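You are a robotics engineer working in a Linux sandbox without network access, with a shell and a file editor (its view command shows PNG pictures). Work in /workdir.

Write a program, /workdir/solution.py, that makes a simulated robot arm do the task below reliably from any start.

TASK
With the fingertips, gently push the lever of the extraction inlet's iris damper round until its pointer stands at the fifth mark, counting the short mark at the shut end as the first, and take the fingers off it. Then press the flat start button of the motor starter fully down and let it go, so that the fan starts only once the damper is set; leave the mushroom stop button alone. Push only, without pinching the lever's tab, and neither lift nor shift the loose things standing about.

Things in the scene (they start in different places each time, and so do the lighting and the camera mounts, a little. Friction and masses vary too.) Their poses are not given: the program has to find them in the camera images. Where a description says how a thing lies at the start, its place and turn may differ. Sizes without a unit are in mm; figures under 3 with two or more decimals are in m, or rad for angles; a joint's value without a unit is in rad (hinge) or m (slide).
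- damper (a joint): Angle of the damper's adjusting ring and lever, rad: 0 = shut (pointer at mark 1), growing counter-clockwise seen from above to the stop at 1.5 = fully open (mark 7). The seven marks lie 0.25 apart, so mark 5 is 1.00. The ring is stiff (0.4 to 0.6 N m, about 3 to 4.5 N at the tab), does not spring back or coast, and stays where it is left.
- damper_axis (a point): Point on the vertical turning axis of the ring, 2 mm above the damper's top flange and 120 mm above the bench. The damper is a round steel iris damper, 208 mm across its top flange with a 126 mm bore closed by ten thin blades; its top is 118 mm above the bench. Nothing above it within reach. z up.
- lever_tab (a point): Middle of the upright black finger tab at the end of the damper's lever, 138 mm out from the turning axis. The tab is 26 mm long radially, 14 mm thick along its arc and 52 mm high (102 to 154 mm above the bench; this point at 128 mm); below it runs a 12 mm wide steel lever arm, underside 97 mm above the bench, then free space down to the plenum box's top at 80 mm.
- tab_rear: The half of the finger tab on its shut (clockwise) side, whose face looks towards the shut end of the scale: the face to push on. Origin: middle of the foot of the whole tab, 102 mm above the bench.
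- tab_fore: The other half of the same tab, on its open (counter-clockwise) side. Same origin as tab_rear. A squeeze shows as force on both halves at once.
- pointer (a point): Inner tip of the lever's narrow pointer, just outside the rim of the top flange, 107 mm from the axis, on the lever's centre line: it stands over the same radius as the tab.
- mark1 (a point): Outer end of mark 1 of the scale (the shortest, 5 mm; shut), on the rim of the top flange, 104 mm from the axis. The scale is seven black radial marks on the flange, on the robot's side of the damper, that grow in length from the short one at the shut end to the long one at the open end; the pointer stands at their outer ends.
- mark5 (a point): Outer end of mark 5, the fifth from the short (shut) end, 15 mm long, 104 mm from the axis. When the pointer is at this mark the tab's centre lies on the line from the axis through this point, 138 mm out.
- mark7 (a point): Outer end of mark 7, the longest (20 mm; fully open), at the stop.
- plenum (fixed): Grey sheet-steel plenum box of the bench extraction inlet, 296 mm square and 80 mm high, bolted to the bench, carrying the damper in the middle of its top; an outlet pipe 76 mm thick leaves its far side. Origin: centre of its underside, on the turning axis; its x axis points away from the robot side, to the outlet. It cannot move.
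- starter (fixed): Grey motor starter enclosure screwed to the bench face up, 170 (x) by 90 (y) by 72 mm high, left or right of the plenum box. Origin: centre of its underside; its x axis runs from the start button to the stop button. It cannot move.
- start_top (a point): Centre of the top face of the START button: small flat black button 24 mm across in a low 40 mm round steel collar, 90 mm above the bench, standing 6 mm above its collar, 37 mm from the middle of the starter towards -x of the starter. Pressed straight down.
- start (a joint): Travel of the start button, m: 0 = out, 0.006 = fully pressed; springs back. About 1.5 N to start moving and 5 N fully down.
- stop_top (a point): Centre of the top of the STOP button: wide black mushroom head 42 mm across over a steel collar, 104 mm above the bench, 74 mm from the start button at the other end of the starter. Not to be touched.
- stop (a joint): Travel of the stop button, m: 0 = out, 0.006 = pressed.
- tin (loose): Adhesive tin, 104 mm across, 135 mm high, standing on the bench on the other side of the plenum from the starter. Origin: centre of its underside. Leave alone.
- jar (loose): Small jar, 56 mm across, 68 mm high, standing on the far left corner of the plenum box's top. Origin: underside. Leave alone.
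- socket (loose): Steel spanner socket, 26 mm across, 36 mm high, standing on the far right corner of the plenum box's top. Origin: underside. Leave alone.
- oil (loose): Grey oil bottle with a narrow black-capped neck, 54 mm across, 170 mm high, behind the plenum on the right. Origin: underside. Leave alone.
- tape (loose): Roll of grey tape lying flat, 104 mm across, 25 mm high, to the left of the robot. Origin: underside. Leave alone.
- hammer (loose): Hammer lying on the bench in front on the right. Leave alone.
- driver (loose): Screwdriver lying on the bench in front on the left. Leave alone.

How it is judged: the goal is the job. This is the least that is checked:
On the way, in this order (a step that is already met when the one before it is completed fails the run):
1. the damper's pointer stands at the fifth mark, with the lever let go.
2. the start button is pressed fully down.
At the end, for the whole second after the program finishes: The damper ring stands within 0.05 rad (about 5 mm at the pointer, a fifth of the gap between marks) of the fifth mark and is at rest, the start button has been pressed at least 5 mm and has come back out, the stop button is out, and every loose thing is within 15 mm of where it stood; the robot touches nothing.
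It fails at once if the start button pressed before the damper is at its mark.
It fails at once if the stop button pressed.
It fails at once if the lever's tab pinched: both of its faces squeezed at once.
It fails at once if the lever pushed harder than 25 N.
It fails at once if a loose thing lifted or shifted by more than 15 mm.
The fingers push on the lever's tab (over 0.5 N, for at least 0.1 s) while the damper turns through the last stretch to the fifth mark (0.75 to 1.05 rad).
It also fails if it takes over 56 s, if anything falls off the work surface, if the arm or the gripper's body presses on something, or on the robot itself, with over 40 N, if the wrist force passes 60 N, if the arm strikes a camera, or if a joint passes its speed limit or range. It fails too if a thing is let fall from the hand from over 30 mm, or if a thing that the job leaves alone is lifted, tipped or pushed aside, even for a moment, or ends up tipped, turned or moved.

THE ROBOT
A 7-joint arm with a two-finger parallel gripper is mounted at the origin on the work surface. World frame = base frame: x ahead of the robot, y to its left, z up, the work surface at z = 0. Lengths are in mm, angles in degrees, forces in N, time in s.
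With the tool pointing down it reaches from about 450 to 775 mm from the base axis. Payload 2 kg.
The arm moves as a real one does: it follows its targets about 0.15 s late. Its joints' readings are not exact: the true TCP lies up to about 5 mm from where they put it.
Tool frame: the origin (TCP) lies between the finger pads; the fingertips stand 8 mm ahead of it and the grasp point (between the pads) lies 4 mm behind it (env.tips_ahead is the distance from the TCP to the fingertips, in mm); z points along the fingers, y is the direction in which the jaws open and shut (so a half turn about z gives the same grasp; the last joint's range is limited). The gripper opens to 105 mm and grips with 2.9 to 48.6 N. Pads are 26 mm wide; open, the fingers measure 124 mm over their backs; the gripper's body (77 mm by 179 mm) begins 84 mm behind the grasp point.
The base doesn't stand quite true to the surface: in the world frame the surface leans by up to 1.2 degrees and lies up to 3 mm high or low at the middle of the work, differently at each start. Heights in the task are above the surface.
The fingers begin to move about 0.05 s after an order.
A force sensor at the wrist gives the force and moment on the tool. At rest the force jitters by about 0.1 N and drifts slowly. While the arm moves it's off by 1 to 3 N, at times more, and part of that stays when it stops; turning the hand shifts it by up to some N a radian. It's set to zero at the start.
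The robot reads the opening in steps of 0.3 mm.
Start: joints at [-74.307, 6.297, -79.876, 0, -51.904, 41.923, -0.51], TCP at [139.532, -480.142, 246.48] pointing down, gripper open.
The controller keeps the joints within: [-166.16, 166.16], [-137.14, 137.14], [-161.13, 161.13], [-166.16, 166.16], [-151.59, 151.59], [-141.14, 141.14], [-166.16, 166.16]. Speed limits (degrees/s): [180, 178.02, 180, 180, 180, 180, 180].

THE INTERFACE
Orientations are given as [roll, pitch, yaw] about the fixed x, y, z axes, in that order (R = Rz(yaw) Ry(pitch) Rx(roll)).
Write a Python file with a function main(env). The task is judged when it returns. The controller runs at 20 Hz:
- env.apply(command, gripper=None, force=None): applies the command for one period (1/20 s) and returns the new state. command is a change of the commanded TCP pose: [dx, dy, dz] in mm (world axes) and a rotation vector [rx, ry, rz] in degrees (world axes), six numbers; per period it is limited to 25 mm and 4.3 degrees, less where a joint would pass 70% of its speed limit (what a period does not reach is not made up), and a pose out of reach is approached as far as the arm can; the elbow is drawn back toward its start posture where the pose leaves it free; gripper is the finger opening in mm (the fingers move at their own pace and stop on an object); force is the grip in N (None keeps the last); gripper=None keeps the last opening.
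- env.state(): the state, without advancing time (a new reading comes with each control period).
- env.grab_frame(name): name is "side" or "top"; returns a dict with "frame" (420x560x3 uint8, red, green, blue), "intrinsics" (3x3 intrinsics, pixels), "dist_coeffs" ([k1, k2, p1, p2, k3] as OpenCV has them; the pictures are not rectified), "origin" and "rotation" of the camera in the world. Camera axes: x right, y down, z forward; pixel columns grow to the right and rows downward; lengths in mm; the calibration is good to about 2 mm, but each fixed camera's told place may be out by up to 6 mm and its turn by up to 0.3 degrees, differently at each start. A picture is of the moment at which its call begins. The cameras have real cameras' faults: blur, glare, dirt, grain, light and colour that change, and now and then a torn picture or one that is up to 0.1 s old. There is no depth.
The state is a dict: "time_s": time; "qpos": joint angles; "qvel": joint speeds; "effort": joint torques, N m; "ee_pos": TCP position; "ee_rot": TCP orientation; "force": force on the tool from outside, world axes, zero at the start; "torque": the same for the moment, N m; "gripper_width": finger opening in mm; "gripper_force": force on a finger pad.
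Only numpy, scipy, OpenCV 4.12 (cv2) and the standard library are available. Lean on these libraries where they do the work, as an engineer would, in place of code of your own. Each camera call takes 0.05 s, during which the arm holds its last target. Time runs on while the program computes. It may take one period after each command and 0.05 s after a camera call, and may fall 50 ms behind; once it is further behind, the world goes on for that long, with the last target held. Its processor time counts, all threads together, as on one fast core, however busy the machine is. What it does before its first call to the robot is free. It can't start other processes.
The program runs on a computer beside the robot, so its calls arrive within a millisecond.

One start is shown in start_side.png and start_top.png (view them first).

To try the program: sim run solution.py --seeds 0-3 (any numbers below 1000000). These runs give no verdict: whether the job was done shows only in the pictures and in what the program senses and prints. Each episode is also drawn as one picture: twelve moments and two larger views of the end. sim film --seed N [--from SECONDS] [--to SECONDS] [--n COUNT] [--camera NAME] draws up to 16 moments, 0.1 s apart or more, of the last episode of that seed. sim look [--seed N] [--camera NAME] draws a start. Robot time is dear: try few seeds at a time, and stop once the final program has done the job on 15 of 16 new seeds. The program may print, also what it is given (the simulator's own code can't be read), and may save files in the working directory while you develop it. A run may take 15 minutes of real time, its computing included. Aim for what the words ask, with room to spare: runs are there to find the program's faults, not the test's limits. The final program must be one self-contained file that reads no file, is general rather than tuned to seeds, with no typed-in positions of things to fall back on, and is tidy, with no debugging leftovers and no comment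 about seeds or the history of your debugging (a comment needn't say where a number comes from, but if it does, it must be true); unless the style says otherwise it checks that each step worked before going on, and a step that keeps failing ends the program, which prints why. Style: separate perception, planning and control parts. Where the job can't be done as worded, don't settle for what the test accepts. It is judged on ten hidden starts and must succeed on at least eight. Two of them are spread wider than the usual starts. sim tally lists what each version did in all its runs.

View /workdir/start_side.png

View /workdir/start_top.png

```bash
cd /workdir; ls -la; sim --help; sim run --help; sim look --help; sim film --help; nproc; python3 -c "import cv2,scipy,numpy;print(cv2.__version__,scipy.__version__,numpy.__version__)"; python3 -c "import matplotlib"
```

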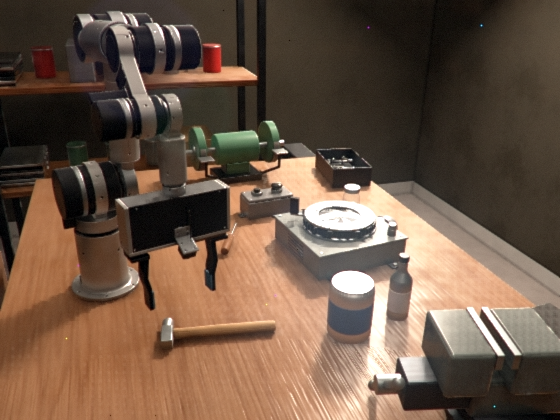

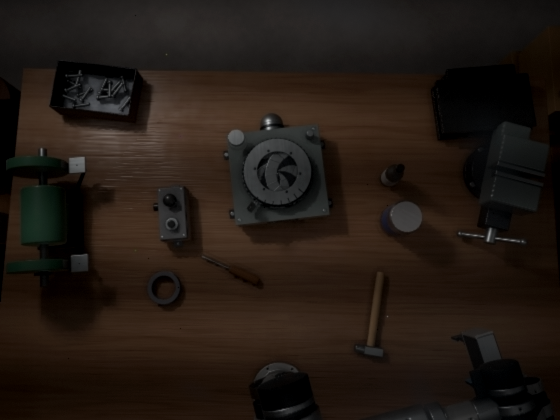

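```text
total 588
drwxr-xr-x  3 agent agent   4096 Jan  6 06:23 .
drwxr-xr-x 23 root  root    4096 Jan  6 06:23 ..
drwxr-xr-x  2 agent agent   4096 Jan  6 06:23 pics
-rw-r--r--  1 agent agent 364496 Jan  1  1970 start_side.png
-rw-r--r--  1 agent agent 222241 Jan  1  1970 start_top.png
usage: sim [-h] {run,look,film,tally} ...

positional arguments:
  {run,look,film,tally}

options:
  -h, --help            show this help message and exit
usage: sim run [-h] [--seeds SEEDS] [--film] program

positional arguments:
  program

options:
  -h, --help     show this help message and exit
  --seeds SEEDS
  --film
usage: sim look [-h] [--seed SEED] [--camera CAMERA]

options:
  -h, --help       show this help message and exit
  --seed SEED
  --camera CAMERA
usage: sim film [-h] [--seed SEED] [--from START] [--to STOP] [--n N]
                [--camera CAMERA]

options:
  -h, --help       show this help message and exit
  --seed SEED
  --from START
  --to STOP
  --n N
  --camera CAMERA
4
4.12.0 1.16.1 2.3.5
Traceback (most recent call last):
  File "<string>", line 1, in <module>
    import matplotlib
ModuleNotFoundError: No module named 'matplotlib'
```

```bash
cd /workdir; sim tally; sim look --seed 1; sim look --seed 2 --camera top; ls pics
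python3 -c "
import cv2
a=cv2.imread('start_top.png');b=cv2.imread('start_side.png')
a=cv2.resize(a[100:260,140:350],None,fx=5,fy=5,interpolation=cv2.INTER_CUBIC);a=cv2.convertScaleAbs(a,alpha=2.5)
b=cv2.resize(b[160:300,220:430],None,fx=5,fy=5,interpolation=cv2.INTER_CUBIC)
cv2.imwrite('z.png',cv2.vconcat([a,b]))"
```

View /workdir/z.png

```text
no runs yet
picture: /workdir/pics/look_1.png
picture: /workdir/pics/look_2.png
look_1.png
look_2.png
```

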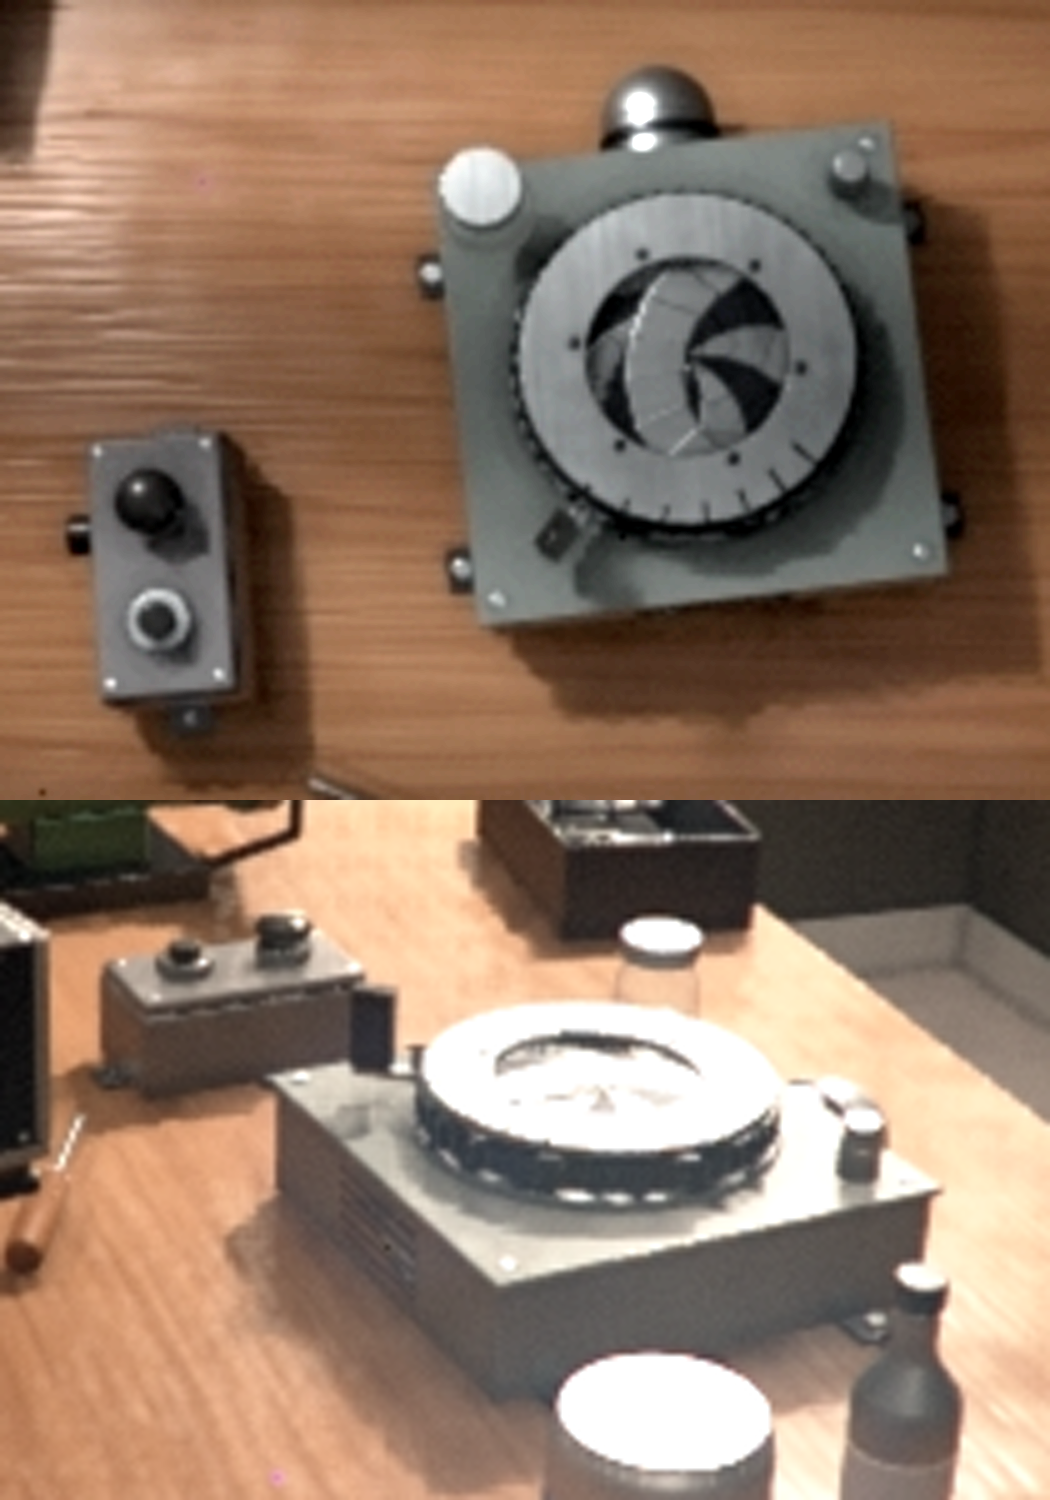

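```bash
cd /workdir; mkdir -p data; cat > cap.py <<'E'
import numpy as np, pickle, time, os
def main(env):
    s=env.state(); print(s, env.tips_ahead, [a for a in dir(env) if not a.startswith('_')])
    d={'top':[env.grab_frame('top') for _ in range(10)],'side':[env.grab_frame('side') for _ in range(5)],'state':s}
    for k in('top','side'):
        print({a:b for a,b in d[k][0].items() if a!='frame'})
    pickle.dump(d,open('/workdir/data/cap_%d.pkl'%time.time_ns(),'wb'))
E
time sim run cap.py --seeds 0-5; ls data pics
```

View /workdir/pics/look_1.png

```text
seed 0: ran (2.05 s)
  peaks (forces smoothed over 0.04 s; joint_speed as a share of its limit): {'wrist_N': 0.03, 'joint_speed': 0.0}
  printed:
    {'time_s': 0.0, 'qpos': array([-7.43077336e+01,  6.33916393e+00, -7.99004569e+01,  4.79607748e-03,
           -5.19164112e+01,  4.19213960e+01, -5.08025852e-01]), 'qvel': array([-0.13572643, -0.05965818, -0.06326666, -0.01713131,  0.07566278,
            0.26328902,  0.02722701]), 'effort': array([ -0.12692149, -30.16067743,  17.6748215 ,  -0.55707292,
             1.53045128,  -0.04527829,   0.03386273]), 'ee_pos': array([ 139.48938082, -479.89070934,  245.89723583]), 'ee_rot': array([ 1.79994528e+02, -7.73825903e-02,  1.06200614e+02]), 'force': array([0., 0., 0.]), 'torque': array([-0.00171657, -0.00111034, -0.002582  ]), 'gripper_force': 0.0, 'gripper_width': 105.27999999999999} 8.0 ['Unreachable', 'apply', 'grab_frame', 'state', 'tips_ahead']
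    {'intrinsics': array([[467.71375,   0.     , 279.5    ],
           [  0.     , 467.71375, 209.5    ],
           [  0.     ,   0.     ,   1.     ]]), 'dist_coeffs': array([0., 0., 0., 0., 0.]), 'origin': array([ 340.77078221,  -22.55604065, 1503.93494136]), 'rotation': array([-171.68417793,    0.57078836,  -90.4196996 ])}
    {'intrinsics': array([[532.7,   0. , 292.8],
           [  0. , 532.7, 218.6],
           [  0. ,   0. ,   1. ]]), 'dist_coeffs': array([-0.0148,  0.    ,  0.    ,  0.    ,  0.    ]), 'origin': array([   60.40561514, -1334.37020058,   729.68644636]), 'rotation': array([-113.97830091,   -0.22516107,  -20.09418846])}
seed 1: ran (2.05 s)
  peaks (forces smoothed over 0.04 s; joint_speed as a share of its limit): {'wrist_N': 0.03, 'joint_speed': 0.0}
  printed:
    {'time_s': 0.0, 'qpos': array([-7.43073259e+01,  6.34099379e+00, -7.99021153e+01,  3.03964233e-03,
           -5.19158498e+01,  4.19244452e+01, -5.10452214e-01]), 'qvel': array([-0.10028888, -0.00359269,  0.12432295,  0.09774492,  0.1162528 ,
            0.12245303,  0.06923694]), 'effort': array([ 3.10889827e-01, -2.10181340e+01,  1.76728588e+01, -4.45108522e-01,
            1.53717506e+00, -1.72278100e-02,  3.30520229e-02]), 'ee_pos': array([ 139.47408254, -479.86926365,  245.8689381 ]), 'ee_rot': array([ 1.79996224e+02, -8.33737285e-02,  1.06203330e+02]), 'force': array([0., 0., 0.]), 'torque': array([ 0.00254794, -0.00582958,  0.00172474]), 'gripper_force': 0.0, 'gripper_width': 105.27999999999999} 8.0 ['Unreachable', 'apply', 'grab_frame', 'state', 'tips_ahead']
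    {'intrinsics': array([[467.71375,   0.     , 279.5    ],
           [  0.     , 467.71375, 209.5    ],
           [  0.     ,   0.     ,   1.     ]]), 'dist_coeffs': array([0., 0., 0., 0., 0.]), 'origin': array([ 347.99391629,    6.42973401, 1525.66368246]), 'rotation': array([-172.21103076,    0.18274971,  -91.14779184])}
    {'intrinsics': array([[532.7,   0. , 292.8],
           [  0. , 532.7, 218.6],
           [  0. ,   0. ,   1. ]]), 'dist_coeffs': array([-0.0148,  0.    ,  0.    ,  0.    ,  0.    ]), 'origin': array([   72.32262588, -1311.00355742,   765.22507188]), 'rotation': array([-115.61563976,    2.30908884,  -20.98612436])}
seed 2: ran (2.05 s)
  peaks (forces smoothed over 0.04 s; joint_speed as a share of its limit): {'wrist_N': 0.02, 'joint_speed': 0.0}
  printed:
    {'time_s': 0.0, 'qpos': array([-7.43046647e+01,  6.34024732e+00, -7.99013716e+01,  4.80860787e-03,
           -5.19174376e+01,  4.19256762e+01, -5.09652546e-01]), 'qvel': array([ 0.09584392,  0.04850377,  0.05557039, -0.10410494,  0.08911906,
            0.03534802,  0.05321234]), 'effort': array([-2.29199192e-01, -3.00929784e+01,  1.76406435e+01, -5.73551098e-01,
            1.54597164e+00, -4.57740275e-02, -5.71190707e-03]), 'ee_pos': array([ 139.50501811, -479.84708249,  245.87912092]), 'ee_rot': array([ 1.79994448e+02, -8.46866598e-02,  1.06205311e+02]), 'force': array([0., 0., 0.]), 'torque': array([ 0.00064169,  0.00334774, -0.00182331]), 'gripper_force': 0.0, 'gripper_width': 105.27999999999999} 8.0 ['Unreachable', 'apply', 'grab_frame', 'state', 'tips_ahead']
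    {'intrinsics': array([[467.71375,   0.     , 279.5    ],
           [  0.     , 467.71375, 209.5    ],
           [  0.     ,   0.     ,   1.     ]]), 'dist_coeffs': array([0., 0., 0., 0., 0.]), 'origin': array([3.28799264e+02, 5.22439627e-01, 1.52654045e+03]), 'rotation': array([-171.22602112,   -0.48332753,  -89.17300012])}
    {'intrinsics': array([[532.7,   0. , 292.8],
           [  0. , 532.7, 218.6],
           [  0. ,   0. ,   1. ]]), 'dist_coeffs': array([-0.0148,  0.    ,  0.    ,  0.    ,  0.    ]), 'origin': array([   53.29815815, -1318.55343676,   757.29276592]), 'rotation': array([-115.14473837,   -0.57701646,  -20.80998   ])}
seed 3: ran (2.05 s)
  peaks (forces smoothed over 0.04 s; joint_speed as a share of its limit): {'wrist_N': 0.02, 'joint_speed': 0.0}
  printed:
    {'time_s': 0.0, 'qpos': array([-7.43053998e+01,  6.34101320e+00, -7.99025803e+01,  5.07429594e-03,
           -5.19141002e+01,  4.19237207e+01, -5.09255173e-01]), 'qvel': array([ 0.01315024,  0.07434581, -0.02110669, -0.08058309,  0.00487251,
           -0.06498738,  0.00172359]), 'effort': array([-4.35749840e-01, -2.11310225e+01,  1.76288479e+01, -6.56353941e-01,
            1.50164578e+00, -1.10601222e-03,  4.11756736e-02]), 'ee_pos': array([ 139.50772866, -479.87345069,  245.86705518]), 'ee_rot': array([ 1.79994213e+02, -8.13662267e-02,  1.06204196e+02]), 'force': array([0., 0., 0.]), 'torque': array([-0.00169577, -0.00235742, -0.00360491]), 'gripper_force': 0.0, 'gripper_width': 105.27999999999999} 8.0 ['Unreachable', 'apply', 'grab_frame', 'state', 'tips_ahead']
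    {'intrinsics': array([[467.71375,   0.     , 279.5    ],
           [  0.     , 467.71375, 209.5    ],
           [  0.     ,   0.     ,   1.     ]]), 'dist_coeffs': array([0., 0., 0., 0., 0.]), 'origin': array([ 316.91685431,   -3.86801228, 1522.18416101]), 'rotation': array([-171.71461782,    0.56995535,  -88.65914164])}
    {'intrinsics': array([[532.7,   0. , 292.8],
           [  0. , 532.7, 218.6],
           [  0. ,   0. ,   1. ]]), 'dist_coeffs': array([-0.0148,  0.    ,  0.    ,  0.    ,  0.    ]), 'origin': array([   25.16355752, -1306.52693948,   722.43964246]), 'rotation': array([-113.99312061,   -1.57514248,  -20.73257021])}
seed 4: ran (2.05 s)
  peaks (forces smoothed over 0.04 s; joint_speed as a share of its limit): {'wrist_N': 0.02, 'joint_speed': 0.0}
  printed:
    {'time_s': 0.0, 'qpos': array([-7.43069213e+01,  6.34127028e+00, -7.99016949e+01,  5.10495501e-03,
           -5.19154868e+01,  4.19236230e+01, -5.11911341e-01]), 'qvel': array([-0.03295667, -0.0597474 , -0.07215916,  0.04569759,  0.04674094,
           -0.05137498,  0.0019344 ]), 'effort': array([ 2.47557436e-01, -2.11871449e+01,  1.76169575e+01, -4.96972929e-01,
            1.48410573e+00,  2.64590873e-02, -1.48564140e-02]), 'ee_pos': array([ 139.49425322, -479.8737413 ,  245.87010462]), 'ee_rot': array([ 1.79994173e+02, -8.20261863e-02,  1.06205332e+02]), 'force': array([0., 0., 0.]), 'torque': array([ 0.00669582, -0.00480922,  0.00719054]), 'gripper_force': 0.0, 'gripper_width': 105.27999999999999} 8.0 ['Unreachable', 'apply', 'grab_frame', 'state', 'tips_ahead']
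    {'intrinsics': array([[467.71375,   0.     , 279.5    ],
           [  0.     , 467.71375, 209.5    ],
           [  0.     ,   0.     ,   1.     ]]), 'dist_coeffs': array([0., 0., 0., 0., 0.]), 'origin': array([ 341.76511991,   -2.95061032, 1531.25268669]), 'rotation': array([-171.83410239,    0.42086029,  -89.32397609])}
    {'intrinsics': array([[532.7,   0. , 292.8],
           [  0. , 532.7, 218.6],
           [  0. ,   0. ,   1. ]]), 'dist_coeffs': array([-0.0148,  0.    ,  0.    ,  0.    ,  0.    ]), 'origin': array([   84.5035921 , -1336.23510092,   783.71975265]), 'rotation': array([-115.70324305,    0.55790871,  -18.4834165 ])}
seed 5: ran (2.05 s)
  peaks (forces smoothed over 0.04 s; joint_speed as a share of its limit): {'wrist_N': 0.02, 'joint_speed': 0.0}
  printed:
    {'time_s': 0.0, 'qpos': array([-7.43058538e+01,  6.33868208e+00, -7.99020031e+01,  2.72236637e-03,
           -5.19157250e+01,  4.19225427e+01, -5.12289811e-01]), 'qvel': array([-0.0690951 , -0.12024893,  0.04778018, -0.0039964 ,  0.03255399,
           -0.16975447, -0.07649012]), 'effort': array([ -0.1555478 , -29.94986852,  17.68794427,  -0.61352037,
             1.53687541,  -0.06299942,   0.0488624 ]), 'ee_pos': array([ 139.48780989, -479.87899432,  245.89019215]), 'ee_rot': array([ 1.79996578e+02, -7.89254409e-02,  1.06206619e+02]), 'force': array([0., 0., 0.]), 'torque': array([-0.00056587,  0.00151466,  0.00242802]), 'gripper_force': 0.0, 'gripper_width': 105.27999999999999} 8.0 ['Unreachable', 'apply', 'grab_frame', 'state', 'tips_ahead']
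    {'intrinsics': array([[467.71375,   0.     , 279.5    ],
           [  0.     , 467.71375, 209.5    ],
           [  0.     ,   0.     ,   1.     ]]), 'dist_coeffs': array([0., 0., 0., 0., 0.]), 'origin': array([ 333.2573588 ,   -9.40334742, 1512.72531796]), 'rotation': array([-171.88532674,    0.22945898,  -90.92291242])}
    {'intrinsics': array([[532.7,   0. , 292.8],
           [  0. , 532.7, 218.6],
           [  0. ,   0. ,   1. ]]), 'dist_coeffs': array([-0.0148,  0.    ,  0.    ,  0.    ,  0.    ]), 'origin': array([   43.02303539, -1328.02973591,   738.10131329]), 'rotation': array([-113.46122649,    1.75672848,  -21.17292486])}
6 run
data:
cap_1799216710634306117.pkl
cap_1799216711751742720.pkl
cap_1799216712297714980.pkl
cap_1799216714232487691.pkl
cap_1799216731571103614.pkl
cap_1799216732256853797.pkl

pics:
look_1.png
look_2.png

real	0m46.674s
user	0m0.062s
sys	0m0.027s
```

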